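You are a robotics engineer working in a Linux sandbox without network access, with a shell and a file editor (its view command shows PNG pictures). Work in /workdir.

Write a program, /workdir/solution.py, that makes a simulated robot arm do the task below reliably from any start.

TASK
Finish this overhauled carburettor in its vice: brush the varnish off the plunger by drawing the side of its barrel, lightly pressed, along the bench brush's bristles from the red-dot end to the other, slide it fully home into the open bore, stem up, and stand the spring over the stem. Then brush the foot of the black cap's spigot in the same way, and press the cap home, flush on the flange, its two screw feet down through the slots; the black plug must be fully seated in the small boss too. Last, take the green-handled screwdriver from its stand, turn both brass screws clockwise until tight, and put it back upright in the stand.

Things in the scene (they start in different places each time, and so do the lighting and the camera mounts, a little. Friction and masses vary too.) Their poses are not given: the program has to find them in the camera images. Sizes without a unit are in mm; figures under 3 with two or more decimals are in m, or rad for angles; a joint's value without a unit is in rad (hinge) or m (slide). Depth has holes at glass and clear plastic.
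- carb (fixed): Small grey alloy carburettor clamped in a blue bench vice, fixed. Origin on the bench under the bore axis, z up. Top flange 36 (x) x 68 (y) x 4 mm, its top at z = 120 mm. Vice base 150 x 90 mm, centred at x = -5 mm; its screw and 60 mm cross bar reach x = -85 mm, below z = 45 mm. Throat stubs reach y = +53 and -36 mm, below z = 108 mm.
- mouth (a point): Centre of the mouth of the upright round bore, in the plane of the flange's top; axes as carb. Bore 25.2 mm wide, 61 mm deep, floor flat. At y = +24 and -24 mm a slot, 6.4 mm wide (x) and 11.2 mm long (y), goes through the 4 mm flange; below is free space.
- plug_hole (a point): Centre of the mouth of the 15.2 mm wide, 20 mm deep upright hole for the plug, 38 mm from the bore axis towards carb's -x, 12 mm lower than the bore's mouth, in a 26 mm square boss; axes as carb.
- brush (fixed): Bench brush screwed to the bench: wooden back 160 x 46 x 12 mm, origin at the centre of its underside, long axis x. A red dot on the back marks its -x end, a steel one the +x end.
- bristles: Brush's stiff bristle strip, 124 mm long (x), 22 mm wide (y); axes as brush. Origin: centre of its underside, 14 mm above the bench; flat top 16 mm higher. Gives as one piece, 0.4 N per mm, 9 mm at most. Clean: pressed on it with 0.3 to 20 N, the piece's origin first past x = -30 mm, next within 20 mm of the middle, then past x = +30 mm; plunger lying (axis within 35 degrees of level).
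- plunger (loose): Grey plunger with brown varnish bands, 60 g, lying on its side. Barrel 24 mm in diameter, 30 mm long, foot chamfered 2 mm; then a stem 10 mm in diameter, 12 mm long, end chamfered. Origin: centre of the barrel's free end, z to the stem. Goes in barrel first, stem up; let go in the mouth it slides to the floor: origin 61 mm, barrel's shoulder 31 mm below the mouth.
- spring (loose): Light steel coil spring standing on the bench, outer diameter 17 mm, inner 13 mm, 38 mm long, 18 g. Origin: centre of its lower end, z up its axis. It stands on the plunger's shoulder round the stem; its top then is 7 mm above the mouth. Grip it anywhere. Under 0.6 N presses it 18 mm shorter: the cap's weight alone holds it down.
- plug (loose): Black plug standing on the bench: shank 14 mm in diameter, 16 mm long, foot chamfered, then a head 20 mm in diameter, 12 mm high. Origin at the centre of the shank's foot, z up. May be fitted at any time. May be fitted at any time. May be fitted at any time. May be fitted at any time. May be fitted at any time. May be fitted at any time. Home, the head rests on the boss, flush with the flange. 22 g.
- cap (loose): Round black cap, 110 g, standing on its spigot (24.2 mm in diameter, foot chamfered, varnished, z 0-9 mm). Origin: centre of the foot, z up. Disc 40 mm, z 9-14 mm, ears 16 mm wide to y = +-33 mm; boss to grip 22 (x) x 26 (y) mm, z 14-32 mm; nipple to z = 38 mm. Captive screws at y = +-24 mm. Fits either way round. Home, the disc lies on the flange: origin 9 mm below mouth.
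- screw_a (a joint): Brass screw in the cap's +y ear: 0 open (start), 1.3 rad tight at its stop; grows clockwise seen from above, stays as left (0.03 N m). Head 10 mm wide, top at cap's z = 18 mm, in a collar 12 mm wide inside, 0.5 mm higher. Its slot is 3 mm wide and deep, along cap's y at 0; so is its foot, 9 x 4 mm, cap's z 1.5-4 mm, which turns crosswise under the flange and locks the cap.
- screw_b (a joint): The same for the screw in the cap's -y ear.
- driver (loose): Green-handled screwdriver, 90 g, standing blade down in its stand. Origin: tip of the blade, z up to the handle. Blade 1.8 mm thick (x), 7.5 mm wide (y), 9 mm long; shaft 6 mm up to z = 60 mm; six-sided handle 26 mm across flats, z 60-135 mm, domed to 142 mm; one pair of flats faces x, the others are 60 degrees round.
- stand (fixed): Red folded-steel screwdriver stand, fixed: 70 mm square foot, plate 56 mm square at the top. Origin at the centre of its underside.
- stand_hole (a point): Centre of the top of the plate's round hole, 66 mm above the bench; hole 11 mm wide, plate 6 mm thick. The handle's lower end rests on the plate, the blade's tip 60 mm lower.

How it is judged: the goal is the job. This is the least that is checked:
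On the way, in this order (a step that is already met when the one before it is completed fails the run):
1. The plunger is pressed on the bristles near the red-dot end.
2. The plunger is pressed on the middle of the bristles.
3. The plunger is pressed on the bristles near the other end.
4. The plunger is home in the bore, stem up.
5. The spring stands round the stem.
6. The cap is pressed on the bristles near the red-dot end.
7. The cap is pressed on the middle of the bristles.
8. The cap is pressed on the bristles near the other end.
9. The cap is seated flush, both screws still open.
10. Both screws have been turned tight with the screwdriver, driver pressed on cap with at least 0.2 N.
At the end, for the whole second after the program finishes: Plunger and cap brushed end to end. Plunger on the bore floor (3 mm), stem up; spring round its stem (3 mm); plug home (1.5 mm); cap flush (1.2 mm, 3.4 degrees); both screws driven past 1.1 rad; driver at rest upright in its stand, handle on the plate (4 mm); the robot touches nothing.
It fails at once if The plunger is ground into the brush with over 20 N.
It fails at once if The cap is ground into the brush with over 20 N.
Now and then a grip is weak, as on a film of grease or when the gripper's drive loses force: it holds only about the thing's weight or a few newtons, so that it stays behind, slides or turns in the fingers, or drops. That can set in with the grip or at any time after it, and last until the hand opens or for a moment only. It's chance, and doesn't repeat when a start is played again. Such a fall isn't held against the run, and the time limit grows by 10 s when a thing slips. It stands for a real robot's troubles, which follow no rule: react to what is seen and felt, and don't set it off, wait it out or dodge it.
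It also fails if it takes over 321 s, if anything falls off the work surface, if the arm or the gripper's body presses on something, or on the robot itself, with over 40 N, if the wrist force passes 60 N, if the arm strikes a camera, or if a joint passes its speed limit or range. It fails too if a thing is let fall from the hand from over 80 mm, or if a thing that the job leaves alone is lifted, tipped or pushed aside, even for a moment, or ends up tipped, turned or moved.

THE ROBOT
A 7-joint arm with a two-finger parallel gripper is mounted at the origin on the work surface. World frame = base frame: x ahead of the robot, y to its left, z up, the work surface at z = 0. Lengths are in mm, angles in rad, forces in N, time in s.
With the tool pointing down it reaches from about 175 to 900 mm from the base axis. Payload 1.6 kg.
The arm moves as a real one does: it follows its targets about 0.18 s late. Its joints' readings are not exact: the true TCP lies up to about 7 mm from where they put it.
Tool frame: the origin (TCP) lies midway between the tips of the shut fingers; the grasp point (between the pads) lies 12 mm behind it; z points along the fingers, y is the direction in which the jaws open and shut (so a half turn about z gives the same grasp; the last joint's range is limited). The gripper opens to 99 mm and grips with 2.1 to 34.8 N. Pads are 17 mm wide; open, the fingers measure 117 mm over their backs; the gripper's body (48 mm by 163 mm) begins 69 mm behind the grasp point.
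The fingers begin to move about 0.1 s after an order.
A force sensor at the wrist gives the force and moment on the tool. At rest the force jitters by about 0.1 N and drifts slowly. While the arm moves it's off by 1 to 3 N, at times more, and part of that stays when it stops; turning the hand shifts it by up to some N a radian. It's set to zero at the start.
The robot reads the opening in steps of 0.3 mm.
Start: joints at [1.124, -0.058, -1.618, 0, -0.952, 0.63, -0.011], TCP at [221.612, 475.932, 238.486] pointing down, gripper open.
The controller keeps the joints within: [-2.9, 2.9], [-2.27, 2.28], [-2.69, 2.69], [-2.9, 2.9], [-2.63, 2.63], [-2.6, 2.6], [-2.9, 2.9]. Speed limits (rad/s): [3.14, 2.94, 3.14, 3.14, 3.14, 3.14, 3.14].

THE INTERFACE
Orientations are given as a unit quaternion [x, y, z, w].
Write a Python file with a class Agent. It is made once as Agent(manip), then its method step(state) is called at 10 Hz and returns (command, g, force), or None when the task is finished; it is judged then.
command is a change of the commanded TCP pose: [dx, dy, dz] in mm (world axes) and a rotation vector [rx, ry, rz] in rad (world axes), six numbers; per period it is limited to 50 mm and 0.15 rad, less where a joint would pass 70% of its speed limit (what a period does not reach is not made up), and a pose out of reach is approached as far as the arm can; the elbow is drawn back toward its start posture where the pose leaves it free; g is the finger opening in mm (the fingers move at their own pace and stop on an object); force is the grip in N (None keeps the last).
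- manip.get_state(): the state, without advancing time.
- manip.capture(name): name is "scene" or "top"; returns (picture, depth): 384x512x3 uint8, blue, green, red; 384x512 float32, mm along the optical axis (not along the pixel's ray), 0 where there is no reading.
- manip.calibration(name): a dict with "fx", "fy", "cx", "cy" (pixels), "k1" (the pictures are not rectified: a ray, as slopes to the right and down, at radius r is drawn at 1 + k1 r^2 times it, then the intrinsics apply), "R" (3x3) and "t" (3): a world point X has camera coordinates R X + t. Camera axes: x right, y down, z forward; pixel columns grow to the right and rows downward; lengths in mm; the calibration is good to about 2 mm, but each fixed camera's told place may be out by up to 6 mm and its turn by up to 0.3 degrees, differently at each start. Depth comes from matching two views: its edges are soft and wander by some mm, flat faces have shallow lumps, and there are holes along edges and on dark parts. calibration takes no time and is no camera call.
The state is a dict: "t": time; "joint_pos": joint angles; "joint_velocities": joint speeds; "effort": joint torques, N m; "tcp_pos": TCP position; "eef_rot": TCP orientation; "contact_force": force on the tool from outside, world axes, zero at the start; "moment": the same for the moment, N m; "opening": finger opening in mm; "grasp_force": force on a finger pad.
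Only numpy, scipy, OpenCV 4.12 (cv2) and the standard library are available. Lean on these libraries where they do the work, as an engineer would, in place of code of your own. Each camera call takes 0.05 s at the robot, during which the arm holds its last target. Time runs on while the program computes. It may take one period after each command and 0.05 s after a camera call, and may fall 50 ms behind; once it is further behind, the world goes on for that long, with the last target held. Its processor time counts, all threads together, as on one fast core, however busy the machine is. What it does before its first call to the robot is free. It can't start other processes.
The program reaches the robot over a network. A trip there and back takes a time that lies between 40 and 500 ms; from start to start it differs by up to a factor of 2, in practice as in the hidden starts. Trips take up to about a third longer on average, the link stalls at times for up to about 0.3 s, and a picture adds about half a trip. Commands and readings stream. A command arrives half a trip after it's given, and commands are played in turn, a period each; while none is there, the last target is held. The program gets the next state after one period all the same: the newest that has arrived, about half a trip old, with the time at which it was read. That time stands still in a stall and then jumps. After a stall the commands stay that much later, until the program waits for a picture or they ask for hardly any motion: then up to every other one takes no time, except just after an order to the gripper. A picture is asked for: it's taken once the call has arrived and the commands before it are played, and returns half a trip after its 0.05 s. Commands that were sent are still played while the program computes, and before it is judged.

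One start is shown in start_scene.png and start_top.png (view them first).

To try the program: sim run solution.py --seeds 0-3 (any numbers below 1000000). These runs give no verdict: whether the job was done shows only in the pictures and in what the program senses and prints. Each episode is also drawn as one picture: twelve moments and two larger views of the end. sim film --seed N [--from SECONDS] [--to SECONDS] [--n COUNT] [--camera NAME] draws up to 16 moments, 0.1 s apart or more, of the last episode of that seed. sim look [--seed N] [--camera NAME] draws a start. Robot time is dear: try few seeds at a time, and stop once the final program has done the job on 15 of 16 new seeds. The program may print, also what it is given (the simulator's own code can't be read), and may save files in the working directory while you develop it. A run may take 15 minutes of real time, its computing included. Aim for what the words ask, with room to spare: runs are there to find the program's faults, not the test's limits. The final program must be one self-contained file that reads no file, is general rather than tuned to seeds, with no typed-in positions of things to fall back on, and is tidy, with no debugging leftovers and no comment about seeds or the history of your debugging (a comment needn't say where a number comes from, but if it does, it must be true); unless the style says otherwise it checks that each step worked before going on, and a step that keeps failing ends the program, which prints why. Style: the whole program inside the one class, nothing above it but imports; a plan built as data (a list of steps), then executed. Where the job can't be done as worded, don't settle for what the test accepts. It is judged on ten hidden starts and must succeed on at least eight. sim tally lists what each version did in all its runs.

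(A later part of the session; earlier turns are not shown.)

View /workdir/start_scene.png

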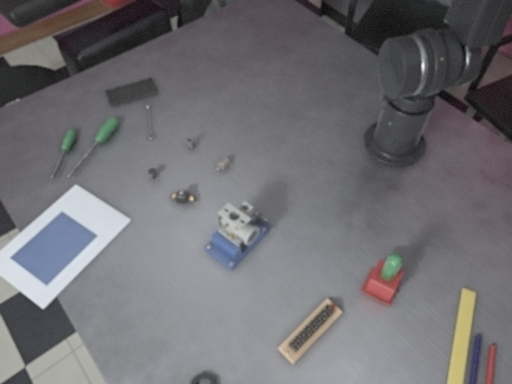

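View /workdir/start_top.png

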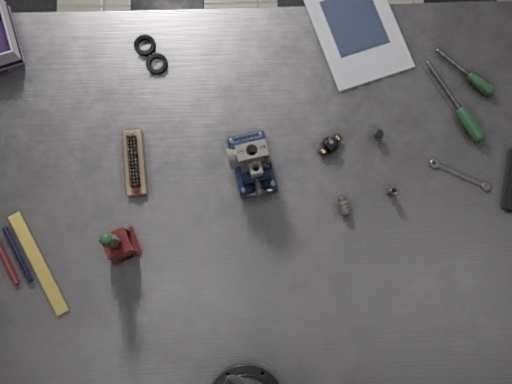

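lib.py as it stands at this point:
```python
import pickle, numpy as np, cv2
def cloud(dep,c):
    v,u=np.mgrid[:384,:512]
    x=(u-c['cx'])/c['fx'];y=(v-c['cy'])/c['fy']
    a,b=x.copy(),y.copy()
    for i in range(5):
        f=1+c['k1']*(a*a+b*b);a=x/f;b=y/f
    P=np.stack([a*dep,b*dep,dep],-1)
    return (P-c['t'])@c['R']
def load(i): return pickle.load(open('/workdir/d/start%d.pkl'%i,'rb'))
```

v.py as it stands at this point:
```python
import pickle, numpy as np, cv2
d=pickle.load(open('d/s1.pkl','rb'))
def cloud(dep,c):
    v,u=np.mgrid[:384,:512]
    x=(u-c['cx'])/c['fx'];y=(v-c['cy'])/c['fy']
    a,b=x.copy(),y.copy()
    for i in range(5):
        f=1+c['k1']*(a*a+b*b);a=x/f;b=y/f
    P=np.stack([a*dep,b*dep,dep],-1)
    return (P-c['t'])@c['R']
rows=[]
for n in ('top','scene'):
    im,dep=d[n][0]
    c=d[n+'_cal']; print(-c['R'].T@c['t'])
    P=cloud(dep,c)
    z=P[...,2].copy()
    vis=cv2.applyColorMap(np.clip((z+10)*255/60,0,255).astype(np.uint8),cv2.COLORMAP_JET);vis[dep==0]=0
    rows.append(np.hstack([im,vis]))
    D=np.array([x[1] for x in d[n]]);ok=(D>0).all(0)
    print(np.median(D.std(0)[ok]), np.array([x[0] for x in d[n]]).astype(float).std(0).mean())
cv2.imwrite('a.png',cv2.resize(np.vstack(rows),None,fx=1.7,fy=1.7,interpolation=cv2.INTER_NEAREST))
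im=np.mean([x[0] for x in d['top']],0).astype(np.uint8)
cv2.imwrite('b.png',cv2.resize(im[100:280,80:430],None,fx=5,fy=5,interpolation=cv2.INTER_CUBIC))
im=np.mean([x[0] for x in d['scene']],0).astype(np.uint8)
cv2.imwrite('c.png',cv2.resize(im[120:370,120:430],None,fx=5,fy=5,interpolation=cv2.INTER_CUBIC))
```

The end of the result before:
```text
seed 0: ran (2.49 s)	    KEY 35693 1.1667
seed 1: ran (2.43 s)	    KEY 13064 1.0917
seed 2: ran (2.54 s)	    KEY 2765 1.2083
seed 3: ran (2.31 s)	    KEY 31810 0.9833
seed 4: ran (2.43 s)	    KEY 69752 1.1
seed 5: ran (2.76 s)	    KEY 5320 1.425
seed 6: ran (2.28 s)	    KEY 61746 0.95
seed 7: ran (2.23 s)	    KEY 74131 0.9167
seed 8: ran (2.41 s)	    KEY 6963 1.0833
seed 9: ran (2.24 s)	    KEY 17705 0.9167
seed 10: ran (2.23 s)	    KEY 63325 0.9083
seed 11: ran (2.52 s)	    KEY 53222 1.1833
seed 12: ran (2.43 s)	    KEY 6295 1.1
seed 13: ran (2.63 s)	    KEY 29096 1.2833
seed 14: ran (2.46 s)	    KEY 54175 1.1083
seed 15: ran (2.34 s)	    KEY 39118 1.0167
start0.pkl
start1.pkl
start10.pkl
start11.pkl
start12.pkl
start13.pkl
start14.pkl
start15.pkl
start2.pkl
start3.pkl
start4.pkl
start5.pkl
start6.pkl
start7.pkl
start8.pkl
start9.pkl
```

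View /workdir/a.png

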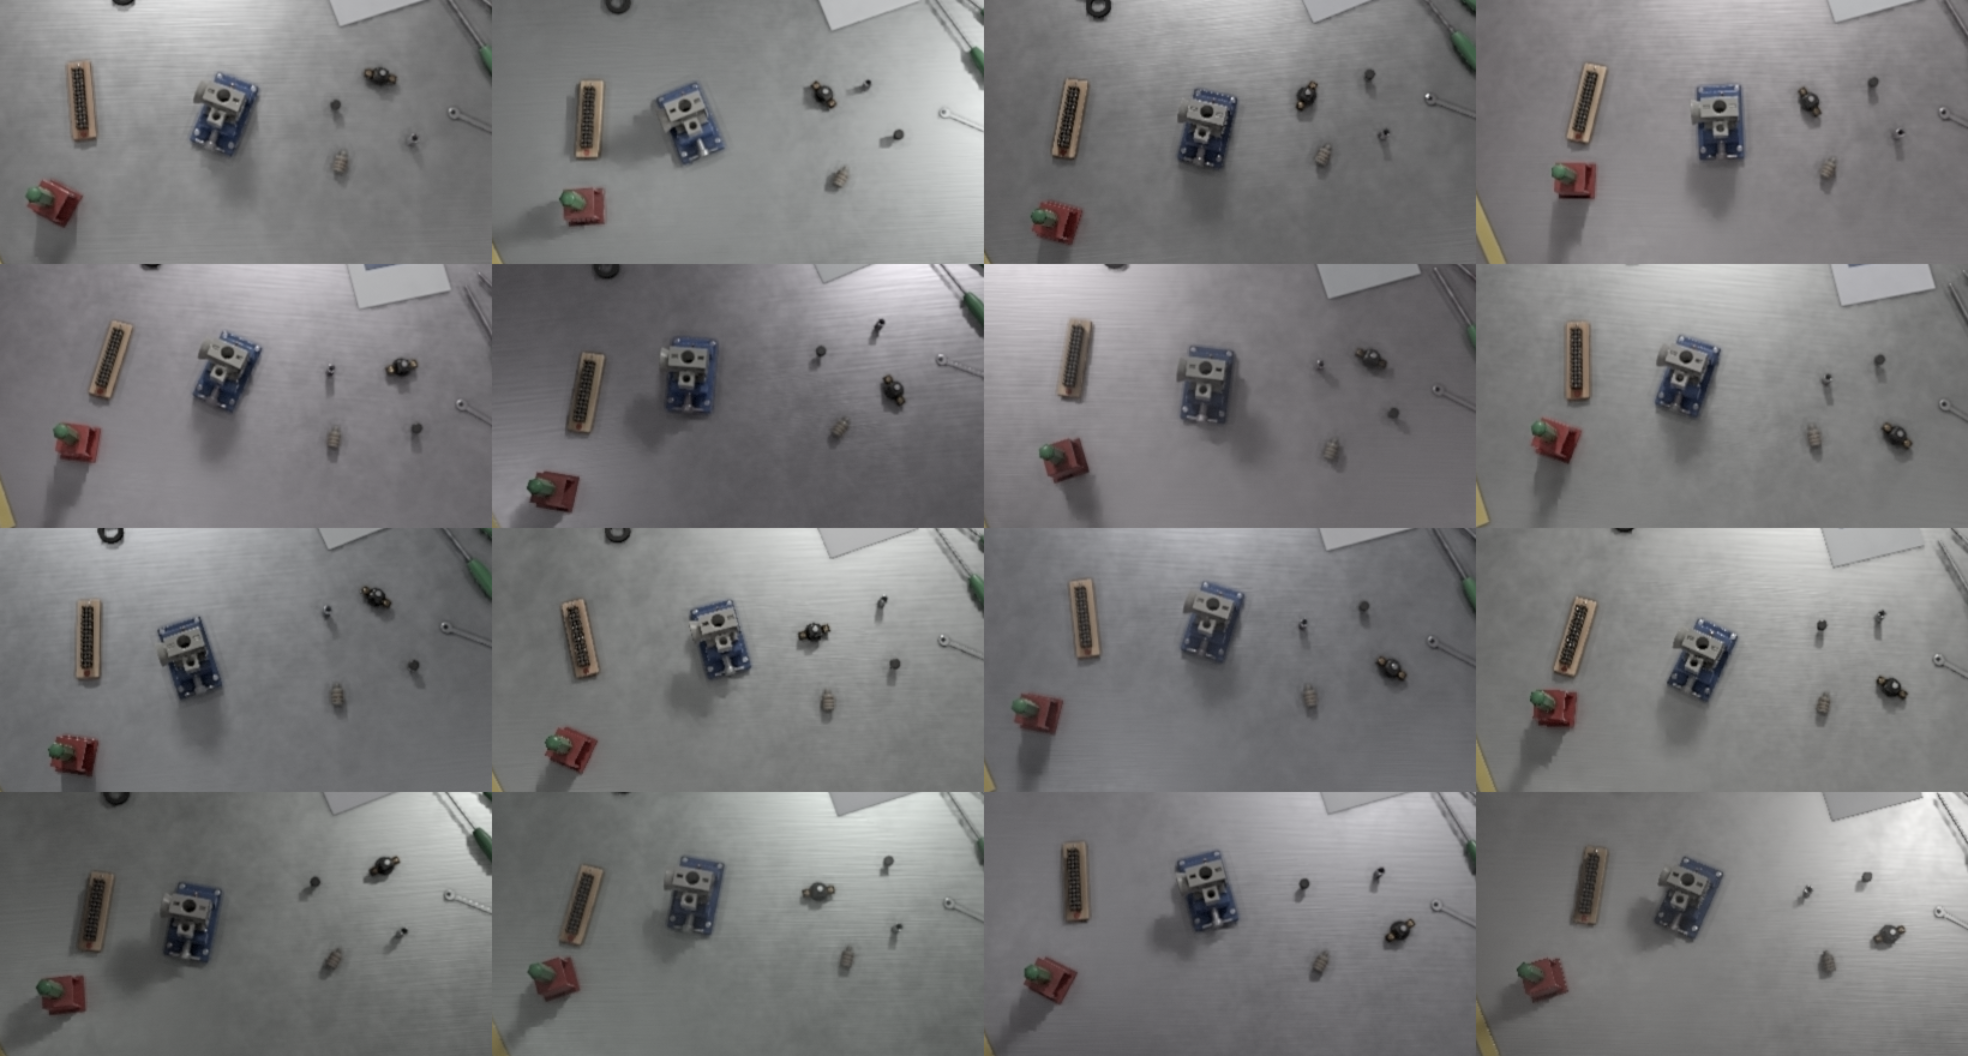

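```bash
cd /workdir; cat > v.py <<'E'
from lib import *
rows=[]
def proj(X,c):
    p=c['R']@X+c['t'];a=p[:2]/p[2];a=a*(1+c['k1']*(a@a));return a*c['fx']+[c['cx'],c['cy']]
for i in range(0,16,2):
    d=load(i);row=[]
    im=np.mean([x[0] for x in d['top']],0);dep=np.median([x[1] for x in d['top']],0)
    P=cloud(dep,d['top_cal'])
    m=((P[...,2]>14)&(dep>0)&(P[...,0]>250)&(P[...,0]<750)&(P[...,1]<400)&(P[...,1]>-430)).astype(np.uint8)
    n,l,st,ce=cv2.connectedComponentsWithStats(m)
    L=[]
    for k in range(1,n):
        if st[k,4]>15:
            Q=P[l==k];L.append((Q.mean(0),st[k,4],Q[:,2].max()))
    print(i,[(q.round().tolist(),int(a),round(h)) for q,a,h in L])
    L=[x for x in L if x[1]<200 and x[0][0]<660][:4]+[x for x in L if x[2]>150]
    for q,a,h in L:
        for cam in ('top','scene'):
            im=np.mean([x[0] for x in d[cam]],0)
            u=proj(q,d[cam+'_cal']); r=16 if h<150 else 30
            c=cv2.getRectSubPix(im.astype(np.float32),(2*r,2*r),tuple(u))
            row.append(cv2.resize(np.clip(c*1.5,0,255).astype(np.uint8),(192,192),interpolation=cv2.INTER_CUBIC))
    while len(row)<10: row.append(row[0]*0)
    rows.append(np.hstack(row[:10]))
cv2.imwrite('a.png',np.vstack(rows))
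E
python3 v.py
cat > ex1.py <<'E'
import numpy as np, pickle
from scipy.spatial.transform import Rotation as Ro
class Agent:
    def __init__(s,m):
        s.m=m;s.st=m.get_state();s.p=s.st['tcp_pos'].copy();s.R=Ro.from_quat(s.st['eef_rot']);s.g=99;s.f=20;s.log=[];s.ims=[];s.gen=s.run();s.tag=''
    def step(s,st):
        s.st=st
        try: c=next(s.gen)
        except StopIteration:
            pickle.dump((s.log,s.ims,{c:s.m.calibration(c) for c in('top','scene')}),open('/workdir/d/ex1.pkl','wb'));return None
        s.log.append(dict(st,p=s.p.copy(),R=s.R.as_quat(),g=s.g,tag=s.tag))
        return c,s.g,s.f
    def to(s,p,R):
        c=np.r_[p-s.p,(R*s.R.inv()).as_rotvec()];s.p=np.array(p,float);s.R=R;return c
    def wait(s,n):
        for i in range(n): yield np.zeros(6)
    def move(s,p,R=None,v=200,w=.8):
        R=s.R if R is None else R
        p0,R0=s.p.copy(),s.R;rv=(R*R0.inv()).as_rotvec();p=np.array(p,float)
        n=int(max(np.linalg.norm(p-p0)/v,np.linalg.norm(rv)/w)*15)+2
        for i in range(1,n+1):
            a=i/n;a=a*a*(3-2*a)
            yield s.to(p0+a*(p-p0),Ro.from_rotvec(rv*a)*R0)
    def ori(s,yaw,tilt=0): return Ro.from_euler('z',yaw)*Ro.from_euler('y',np.pi-tilt)
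    def snap(s):
        s.ims.append((s.st,s.m.capture('top'),s.m.capture('scene')))
    def run(s):
        s.tag='mv'
        yield from s.move([400,100,260],s.ori(0));yield from s.wait(10);s.snap()
        yield from s.move([450,0,260],s.ori(0,.8));yield from s.wait(10);s.snap()
        yield from s.move([520,0,260],s.ori(0,1.4));yield from s.wait(10);s.snap()
        yield from s.move([520,0,260],s.ori(0.8,.8));yield from s.wait(10);s.snap()
        yield from s.move([400,-200,200],s.ori(0,-.7));yield from s.wait(10);s.snap()
        yield from s.move([400,-200,200],s.ori(0.5,-.7));yield from s.wait(10)
        s.g=0
        yield from s.move([300,-100,40],s.ori(0));yield from s.wait(10);s.snap()
        s.tag='touch'
        yield from s.move([300,-100,10]);yield from s.wait(10)
        f0=s.st['contact_force'][2]
        while s.st['contact_force'][2]-f0<5 and s.p[2]>-15: yield s.to(s.p-[0,0,.4],s.R)
        yield from s.wait(10)
        s.tag='slide'
        for i in range(12): yield s.to(s.p+[.3,0,0],s.R)
        yield from s.wait(5)
        for i in range(12): yield s.to(s.p+[0,.3,0],s.R)
        yield from s.wait(5)
        for i in range(15): yield s.to(s.p+[0,0,.2],s.R)
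        s.tag='up'
        yield from s.move([300,-100,40]);yield from s.wait(10)
        s.tag='small'
        for d in ([1,0,0],[-1,0,0],[0,1,0],[0,-1,0],[0,0,1],[0,0,-1]):
            for i in range(4): yield s.to(s.p+np.array(d)*.5,s.R)
            yield from s.wait(6)
        s.tag='grip'
        s.g=60;yield from s.wait(12)
E
sim run ex1.py --seeds 0
```

View /workdir/a.png

```text
0 [([629.0, -342.0, 540.0], 18, 599), ([645.0, 286.0, 519.0], 25, 603), ([574.0, 274.0, 26.0], 1142, 624), ([605.0, -313.0, 25.0], 319, 43), ([524.0, -4.0, 81.0], 2570, 665), ([549.0, -225.0, 23.0], 59, 32), ([467.0, -356.0, 69.0], 77, 619), ([434.0, -229.0, 23.0], 168, 31), ([368.0, 303.0, 110.0], 1024, 668)]
2 [([647.0, -107.0, 571.0], 20, 623), ([667.0, -331.0, 491.0], 17, 610), ([594.0, 48.0, 613.0], 19, 623), ([596.0, -339.0, 23.0], 73, 33), ([560.0, 267.0, 25.0], 1161, 635), ([547.0, -198.0, 81.0], 260, 639), ([501.0, -0.0, 88.0], 2494, 678), ([472.0, -352.0, 22.0], 62, 29), ([438.0, -226.0, 22.0], 153, 30), ([356.0, 291.0, 102.0], 887, 684)]
4 [([635.0, 169.0, 522.0], 19, 607), ([556.0, 253.0, 22.0], 513, 627), ([538.0, 17.0, 85.0], 1965, 671), ([558.0, -313.0, 117.0], 128, 631), ([569.0, -190.0, 16.0], 27, 18), ([373.0, 280.0, 101.0], 825, 681), ([465.0, -368.0, 21.0], 49, 27), ([426.0, -207.0, 18.0], 75, 23)]
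6 [([612.0, 83.0, 588.0], 25, 612), ([622.0, -14.0, 570.0], 27, 613), ([663.0, -297.0, 502.0], 21, 609), ([623.0, -370.0, 572.0], 17, 611), ([576.0, 265.0, 21.0], 625, 29), ([515.0, -3.0, 80.0], 2034, 671), ([587.0, -326.0, 22.0], 193, 38), ([550.0, -216.0, 96.0], 54, 623), ([478.0, -368.0, 23.0], 58, 31), ([365.0, 252.0, 104.0], 823, 676), ([396.0, -249.0, 20.0], 111, 25)]
8 [([600.0, -330.0, 23.0], 236, 38), ([575.0, 251.0, 27.0], 755, 633), ([574.0, -222.0, 48.0], 65, 627), ([499.0, 54.0, 85.0], 2184, 666), ([456.0, -378.0, 31.0], 72, 628), ([411.0, -227.0, 22.0], 138, 29), ([340.0, 270.0, 122.0], 765, 685)]
10 [([605.0, 136.0, 612.0], 19, 619), ([659.0, 56.0, 518.0], 18, 605), ([605.0, -228.0, 609.0], 17, 617), ([555.0, 239.0, 25.0], 1008, 37), ([541.0, -11.0, 81.0], 2232, 677), ([596.0, -319.0, 22.0], 55, 31), ([550.0, -194.0, 32.0], 49, 635), ([461.0, -360.0, 62.0], 259, 635), ([406.0, -209.0, 22.0], 111, 29), ([357.0, 303.0, 103.0], 836, 690)]
12 [([651.0, 178.0, 512.0], 18, 603), ([593.0, -330.0, 30.0], 178, 619), ([539.0, 246.0, 40.0], 868, 631), ([571.0, -193.0, 20.0], 50, 27), ([495.0, 60.0, 91.0], 2241, 667), ([456.0, -345.0, 30.0], 51, 620), ([411.0, -210.0, 19.0], 112, 26), ([379.0, 300.0, 103.0], 874, 680)]
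14 [([648.0, -221.0, 547.0], 35, 618), ([553.0, 263.0, 23.0], 1084, 37), ([527.0, 4.0, 84.0], 2377, 669), ([583.0, -333.0, 38.0], 83, 631), ([560.0, -189.0, 25.0], 69, 36), ([470.0, -374.0, 25.0], 270, 43), ([402.0, -222.0, 23.0], 180, 32), ([356.0, 288.0, 98.0], 897, 679)]
seed 0: stopped at 15.32 s: the arm or the gripper's body pressed on something with over 40 N (15.32 s)
  peaks (forces smoothed over 0.04 s; joint_speed as a share of its limit): {'wrist_N': 53.26, 'joint_speed': 0.68}
seed 0 drawn, picture: /workdir/pics/film_19_0.png
1 run
```

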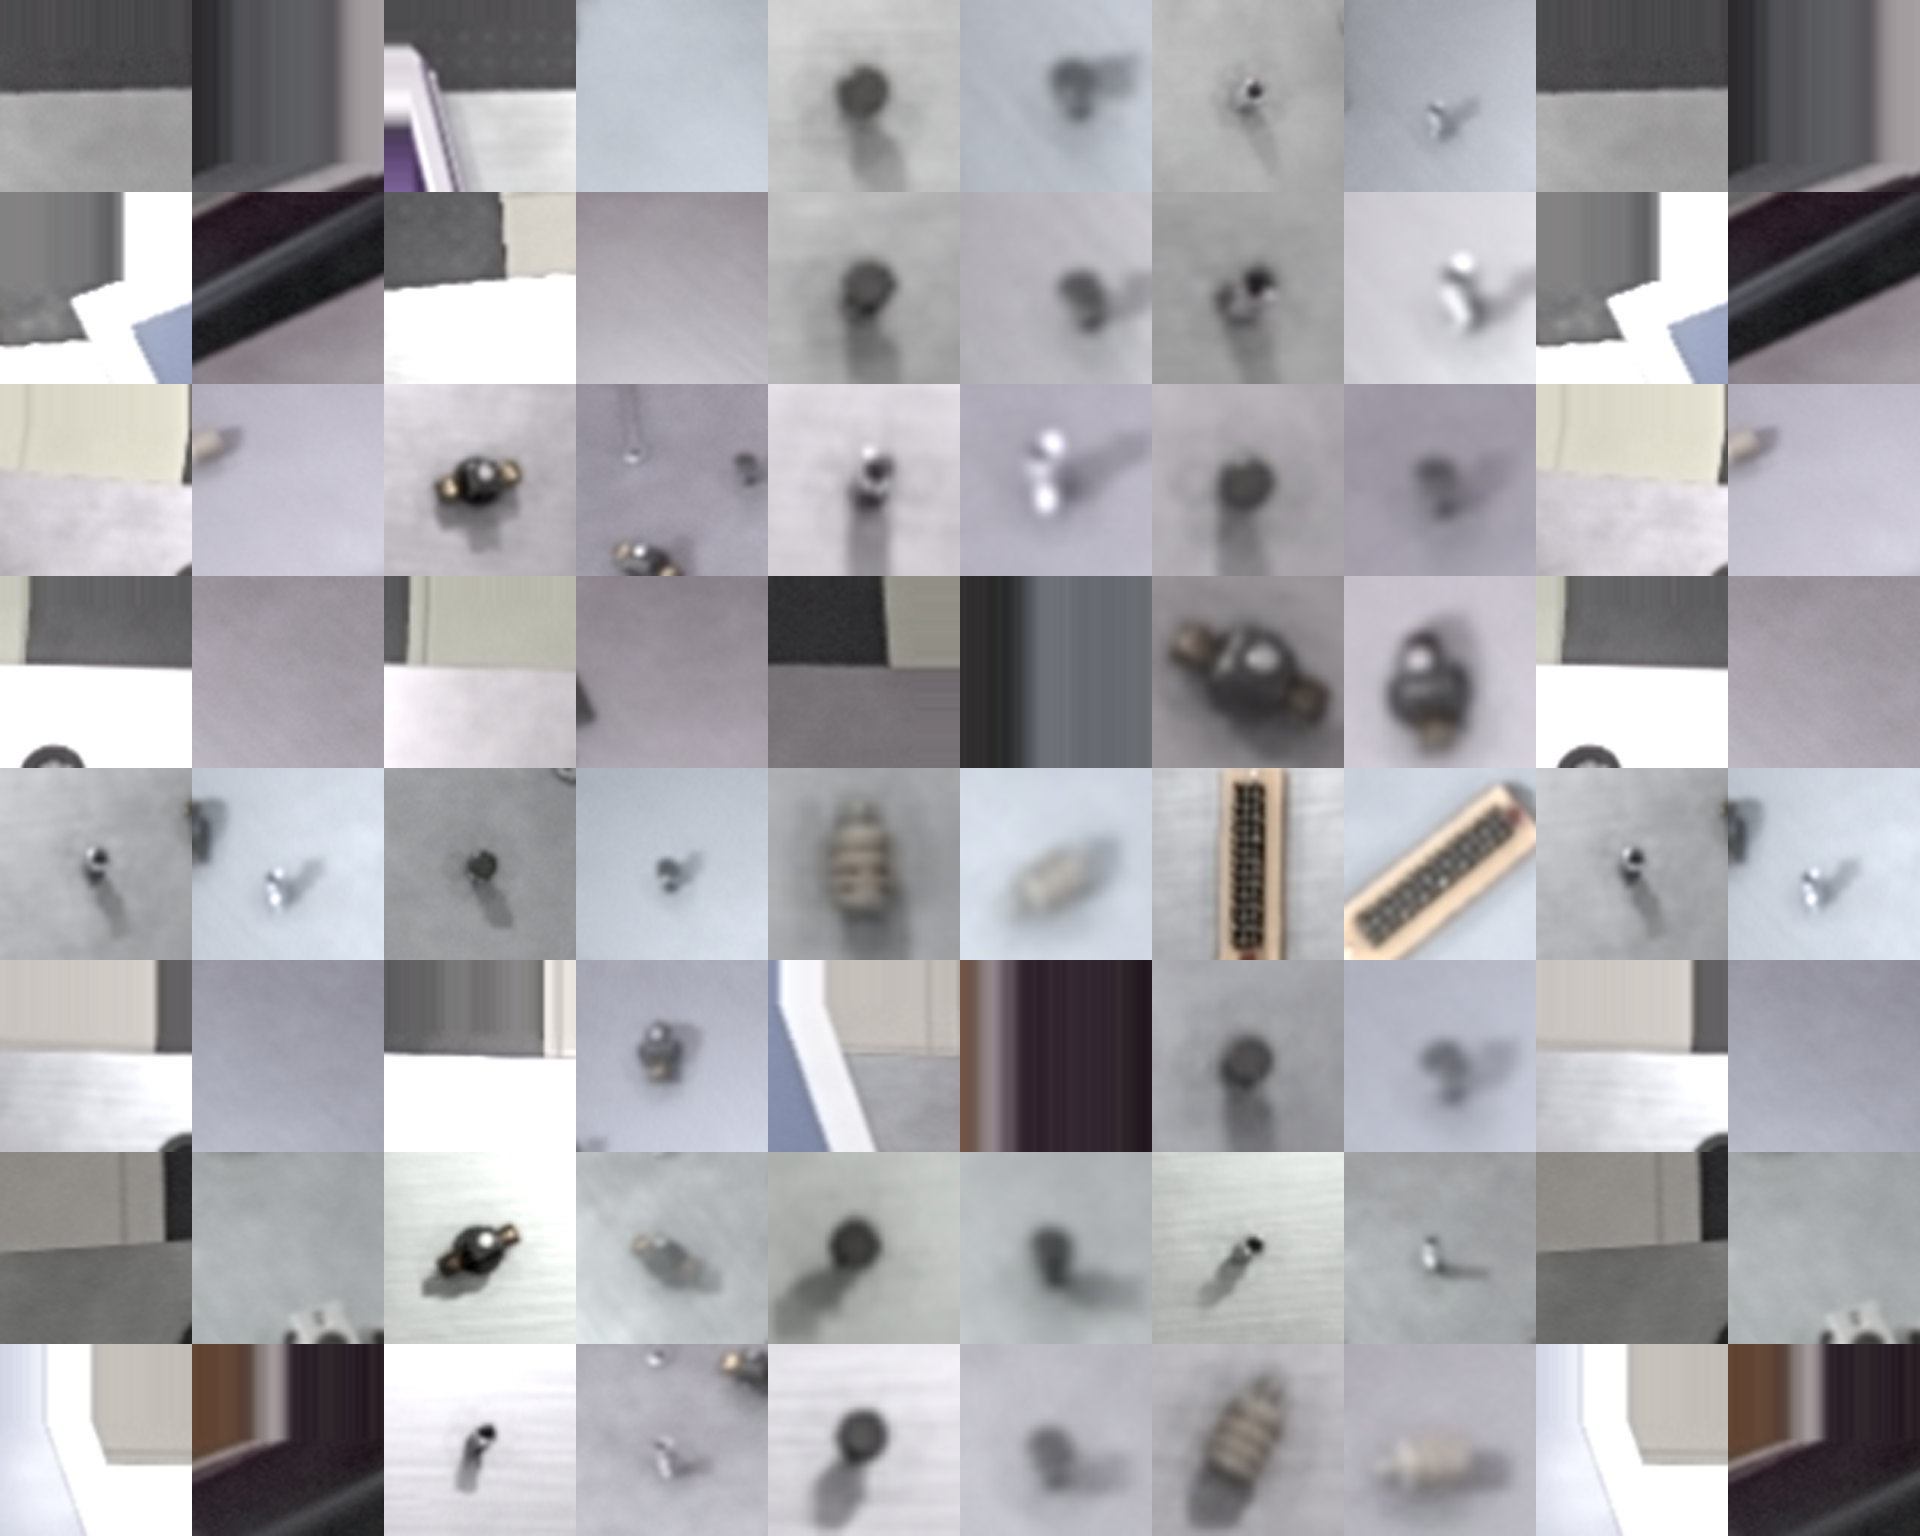

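View /workdir/pics/film_19_0.png

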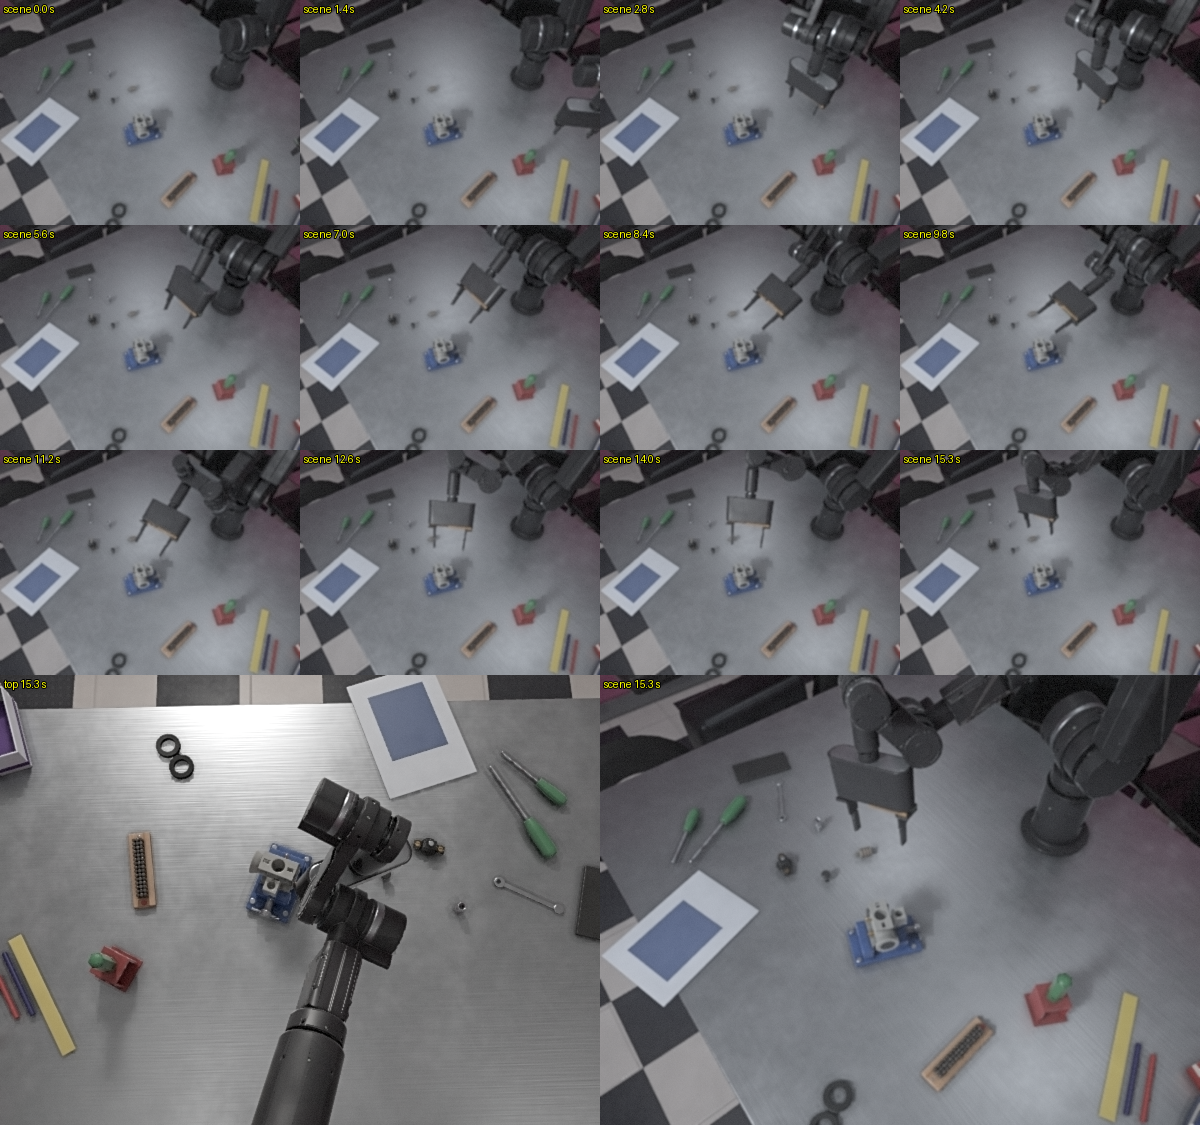

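```bash
cd /workdir; python3 - <<'E'
s=open('ex1.py').read()
s=s.replace("""        yield from s.move([400,-200,200],s.ori(0,-.7));yield from s.wait(10);s.snap()
        yield from s.move([400,-200,200],s.ori(0.5,-.7));yield from s.wait(10)
""","""        yield from s.move([520,0,200],s.ori(0,1.57));yield from s.wait(10);s.snap()
        yield from s.move([400,-200,200],s.ori(0,0));yield from s.wait(10);s.snap()
        yield from s.move([400,-200,200],s.ori(-1.2,0));yield from s.wait(10)
""")
s=s.replace("        return c,s.g,s.f","        if len(s.log)%20==0: pickle.dump(s.log,open('/workdir/d/ex1log.pkl','wb'))\n        return c,s.g,s.f")
open('ex1.py','w').write(s)
E
sim run ex1.py --seeds 0; python3 -c "import matplotlib; print(matplotlib.__version__)"
cat > v.py <<'E'
from lib import *
from scipy.spatial.transform import Rotation as Ro
np.set_printoptions(precision=2,suppress=True,linewidth=220)
log,ims,cal=pickle.load(open('d/ex1.pkl','rb'))
for i,l in enumerate(log):
    if l['tag']!='mv' or i%4==0:
        print(l['tag'],'%.2f'%l['t'],l['p'],l['tcp_pos']-l['p'],'%.3f'%(Ro.from_quat(l['R'])*Ro.from_quat(l['eef_rot']).inv()).magnitude(),l['contact_force'],l['moment'],'%.1f %.1f'%(l['opening'],l['grasp_force']),l['joint_pos'] if l['tag']=='mv' else '')
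E
python3 v.py
```

```text
seed 0: stopped at 18.65 s: the arm or the gripper's body pressed on something with over 40 N (18.65 s)
  peaks (forces smoothed over 0.04 s; joint_speed as a share of its limit): {'wrist_N': 87.92, 'joint_speed': 0.71}
seed 0 drawn, picture: /workdir/pics/film_20_0.png
1 run
Traceback (most recent call last):
  File "<string>", line 1, in <module>
    import matplotlib; print(matplotlib.__version__)
    ^^^^^^^^^^^^^^^^^
ModuleNotFoundError: No module named 'matplotlib'
Traceback (most recent call last):
  File "/workdir/v.py", line 4, in <module>
    log,ims,cal=pickle.load(open('d/ex1.pkl','rb'))
                            ~~~~^^^^^^^^^^^^^^^^^^
FileNotFoundError: [Errno 2] No such file or directory: 'd/ex1.pkl'
```

```bash
cd /workdir; sed -i "s/log,ims,cal=pickle.load(open('d\/ex1.pkl','rb'))/log=pickle.load(open('d\/ex1log.pkl','rb'))/" v.py; python3 v.py
```

View /workdir/pics/film_20_0.png

```text
mv 0.00 [221.9  474.56 238.1 ] [-0.48  1.01 -0.06] 0.003 [0. 0. 0.] [-0. -0. -0.] 99.0 0.0 [ 1.12 -0.06 -1.62  0.   -0.95  0.63 -0.01]
mv 0.38 [232.47 452.32 239.4 ] [-9.29 20.05 -0.83] 0.059 [-0.44  0.58  0.46] [ 0.01  0.   -0.01] 99.0 0.0 [ 1.12 -0.06 -1.62  0.   -0.95  0.63 -0.01]
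mv 0.76 [254.02 407.01 242.05] [-19.95  42.73  -2.09] 0.128 [-0.99 -0.27  0.37] [ 0.02  0.01 -0.01] 99.0 0.0 [ 1.08 -0.1  -1.66  0.   -0.97  0.62  0.02]
mv 1.17 [282.72 346.64 245.58] [-25.94  55.75  -2.6 ] 0.167 [ 0.26  0.13 -0.46] [ 0.01  0.01 -0.01] 99.0 0.0 [ 0.99 -0.18 -1.72  0.   -1.    0.6   0.08]
mv 1.57 [314.77 279.25 249.52] [-28.28  60.84  -2.83] 0.183 [-0.1   0.3  -0.13] [ 0.   -0.    0.02] 99.0 0.0 [ 0.86 -0.27 -1.78  0.   -1.04  0.59  0.13]
mv 1.98 [346.33 212.87 253.4 ] [-27.84  59.88  -2.7 ] 0.180 [ 0.33 -0.6  -0.09] [ 0.   -0.01 -0.01] 99.0 0.0 [ 0.69 -0.34 -1.82  0.   -1.07  0.59  0.17]
mv 2.37 [373.6  155.52 256.75] [-24.52  52.94  -2.3 ] 0.158 [ 0.04 -0.15 -0.38] [-0.02 -0.02  0.01] 99.0 0.0 [ 0.52 -0.38 -1.84 -0.   -1.09  0.58  0.2 ]
mv 2.77 [392.76 115.22 259.11] [-17.48  36.95  -1.88] 0.110 [ 1.15  0.47 -0.68] [-0.02 -0.04  0.01] 99.0 0.0 [ 0.37 -0.38 -1.84 -0.   -1.09  0.59  0.21]
mv 3.17 [400. 100. 260.] [-6.44 13.96 -0.47] 0.041 [ 0.36 -0.51 -0.46] [-0.01 -0.03  0.01] 99.0 0.0 [ 0.27 -0.37 -1.83 -0.   -1.09  0.59  0.23]
mv 3.58 [400. 100. 260.] [-0.07  0.86  0.38] 0.002 [ 0.44 -0.37 -0.16] [-0.02 -0.02  0.01] 99.0 0.0 [ 0.23 -0.36 -1.82 -0.   -1.09  0.59  0.23]
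mv 3.97 [400. 100. 260.] [0.15 0.47 0.46] 0.001 [ 0.46 -0.36 -0.21] [-0.01 -0.03 -0.  ] 99.0 0.0 [ 0.23 -0.36 -1.82 -0.   -1.09  0.59  0.23]
mv 4.67 [402.15  95.7  260.  ] [-1.94  4.67  0.46] 0.033 [ 0.47 -0.24 -0.27] [-0.01 -0.02  0.  ] 99.0 0.0 [ 0.23 -0.36 -1.82 -0.   -1.09  0.59  0.23]
mv 5.08 [415.82  68.36 260.  ] [-11.33  23.87  -0.12] 0.188 [ 0.66 -0.66 -0.51] [-0.02  0.02  0.01] 99.0 0.0 [ 0.22 -0.41 -1.86 -0.01 -1.08  0.55  0.22]
mv 5.47 [434.18  31.64 260.  ] [-15.26  31.04   0.65] 0.244 [ 0.45 -0.4   0.37] [-0.01  0.14 -0.01] 99.0 0.0 [ 0.19 -0.62 -2.03 -0.06 -1.05  0.38  0.19]
mv 5.88 [447.85   4.3  260.  ] [-11.17  22.     1.12] 0.173 [ 0.54 -1.    1.07] [-0.03  0.31 -0.01] 99.0 0.0 [ 0.1  -0.88 -2.25 -0.06 -1.02  0.17  0.1 ]
mv 6.28 [450.   0. 260.] [-2.    2.55  1.04] 0.021 [-0.2  -0.56  0.43] [-0.03  0.4  -0.01] 99.0 0.0 [-0.02 -1.05 -2.39  0.01 -1.    0.02 -0.02]
mv 6.68 [450.   0. 260.] [0.55 0.62 0.63] 0.001 [ 0.59 -0.4   0.57] [-0.01  0.39 -0.01] 99.0 0.0 [-0.04 -1.06 -2.4   0.03 -1.   -0.   -0.05]
mv 7.08 [450.   0. 260.] [0.14 0.41 0.06] 0.001 [ 0.33 -0.32  0.6 ] [-0.01  0.4  -0.  ] 99.0 0.0 [-0.04 -1.06 -2.4   0.03 -1.   -0.   -0.05]
mv 7.76 [465.8   0.  260. ] [-14.45   0.37   0.86] 0.126 [ 0.32 -0.23  0.8 ] [-0.01  0.39 -0.  ] 99.0 0.0 [-0.04 -1.06 -2.41  0.03 -1.01 -0.02 -0.05]
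mv 8.18 [496.9   0.  260. ] [-25.6    0.86   0.49] 0.221 [-0.23 -0.08  0.88] [-0.01  0.45 -0.  ] 99.0 0.0 [-0.06 -1.17 -2.53  0.07 -0.96 -0.16 -0.08]
mv 8.57 [518.82   0.   260.  ] [-21.63  -6.22  -2.91] 0.180 [ 0.4  -1.19  0.21] [-0.02  0.53 -0.05] 99.0 0.0 [-0.12 -1.24 -2.68  0.19 -0.92 -0.42 -0.2 ]
mv 8.97 [520.   0. 260.] [-5.48 -2.2  -3.33] 0.055 [-0.15 -0.9   0.9 ] [-0.    0.56 -0.02] 99.0 0.0 [-0.02 -1.08 -2.68  0.01 -0.95 -0.76 -0.01]
mv 9.38 [520.   0. 260.] [-4.38 -2.03 -0.73] 0.040 [ 0.17 -0.44  0.92] [-0.01  0.53 -0.01] 99.0 0.0 [-0.02 -1.07 -2.68  0.   -0.95 -0.78 -0.  ]
mv 9.78 [520.   0. 260.] [-4.46 -1.86 -2.04] 0.041 [-0.02 -0.68  0.9 ] [-0.01  0.55 -0.02] 99.0 0.0 [-0.02 -1.07 -2.68  0.   -0.95 -0.79 -0.  ]
mv 10.48 [520.   0. 260.] [ -7.47  -2.85 -12.13] 0.125 [ 0.65 -0.53  1.57] [-0.02  0.5  -0.03] 99.0 0.0 [ 0.03 -1.05 -2.68 -0.15 -0.97 -0.79  0.15]
mv 10.88 [520.   0. 260.] [-11.54  -5.7  -18.6 ] 0.211 [ 0.1  -0.54  0.97] [-0.08  0.53 -0.01] 99.0 0.0 [ 0.21 -0.72 -2.56 -0.85 -1.38 -1.27  0.83]
mv 11.28 [520.   0. 260.] [-10.23  -2.46 -17.43] 0.219 [-0.13 -0.41  0.65] [-0.17  0.46 -0.02] 99.0 0.0 [ 0.11 -0.38 -2.48 -1.53 -1.73 -1.93  1.34]
mv 11.68 [520.   0. 260.] [-11.12  -0.16 -16.81] 0.164 [ 0.09 -0.75  0.86] [-0.25  0.37 -0.02] 99.0 0.0 [-0.06 -0.29 -2.42 -1.99 -1.63 -2.15  1.56]
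mv 12.07 [520.   0. 260.] [-12.01   0.18 -17.02] 0.054 [0.33 0.02 0.48] [-0.27  0.28  0.  ] 99.0 0.0 [-0.15 -0.27 -2.36 -2.22 -1.38 -2.13  1.63]
mv 12.48 [520.   0. 260.] [-12.01   0.27 -16.8 ] 0.055 [0.1  0.04 0.66] [-0.29  0.27 -0.  ] 99.0 0.0 [-0.18 -0.32 -2.36 -2.28 -1.19 -2.03  1.66]
mv 12.88 [520.   0. 260.] [-11.97   0.46 -17.05] 0.055 [0.18 0.03 0.67] [-0.28  0.26  0.01] 99.0 0.0 [-0.21 -0.37 -2.38 -2.3  -1.04 -1.92  1.67]
mv 13.57 [520.     0.   256.96] [-6.2  -1.43 -4.68] 0.086 [-0.06 -0.02  0.41] [-0.28  0.28 -0.01] 99.0 0.0 [-0.23 -0.42 -2.38 -2.31 -0.9  -1.81  1.69]
mv 13.97 [520.     0.   245.64] [-5.01 -2.65  4.8 ] 0.194 [-0.38 -0.12  1.64] [-0.27  0.28  0.  ] 99.0 0.0 [-0.23 -0.49 -2.44 -2.25 -0.85 -1.69  1.68]
mv 14.38 [520.   0. 230.] [-4.62 -1.68  8.72] 0.253 [ 0.26 -0.73  1.09] [-0.24  0.39 -0.01] 99.0 0.0 [-0.15 -0.63 -2.6  -2.04 -0.91 -1.52  1.62]
mv 14.77 [520.     0.   214.36] [-2.83 -2.24 11.48] 0.251 [0.22 0.06 1.48] [-0.18  0.48 -0.01] 99.0 0.0 [ 0.07 -0.69 -2.68 -1.45 -1.12 -1.35  1.26]
mv 15.18 [520.     0.   203.04] [-4.88 -1.13  8.12] 0.202 [-0.07 -0.16  1.03] [-0.09  0.54 -0.02] 99.0 0.0 [ 0.05 -0.76 -2.68 -0.59 -1.03 -1.22  0.51]
mv 15.57 [520.   0. 200.] [-4.04 -1.46  0.06] 0.086 [ 0.22 -0.61  0.81] [-0.03  0.56 -0.  ] 99.0 0.0 [-0.02 -0.64 -2.68 -0.12 -0.97 -1.37  0.09]
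mv 15.97 [520.   0. 200.] [-3.96 -2.29 -1.18] 0.049 [-0.1  -0.14  0.9 ] [-0.01  0.55 -0.01] 99.0 0.0 [-0.02 -0.59 -2.68 -0.03 -0.95 -1.42  0.03]
mv 16.37 [520.   0. 200.] [-4.09 -2.33 -1.89] 0.050 [-0.11 -0.53  1.03] [-0.01  0.55 -0.01] 99.0 0.0 [-0.02 -0.59 -2.68 -0.03 -0.95 -1.42  0.03]
mv 17.07 [516.85  -5.26 200.  ] [-1.04  2.92 -2.16] 0.010 [ 0.05 -0.36  1.03] [-0.02  0.54 -0.01] 99.0 0.0 [-0.02 -0.59 -2.68 -0.03 -0.95 -1.42  0.03]
```

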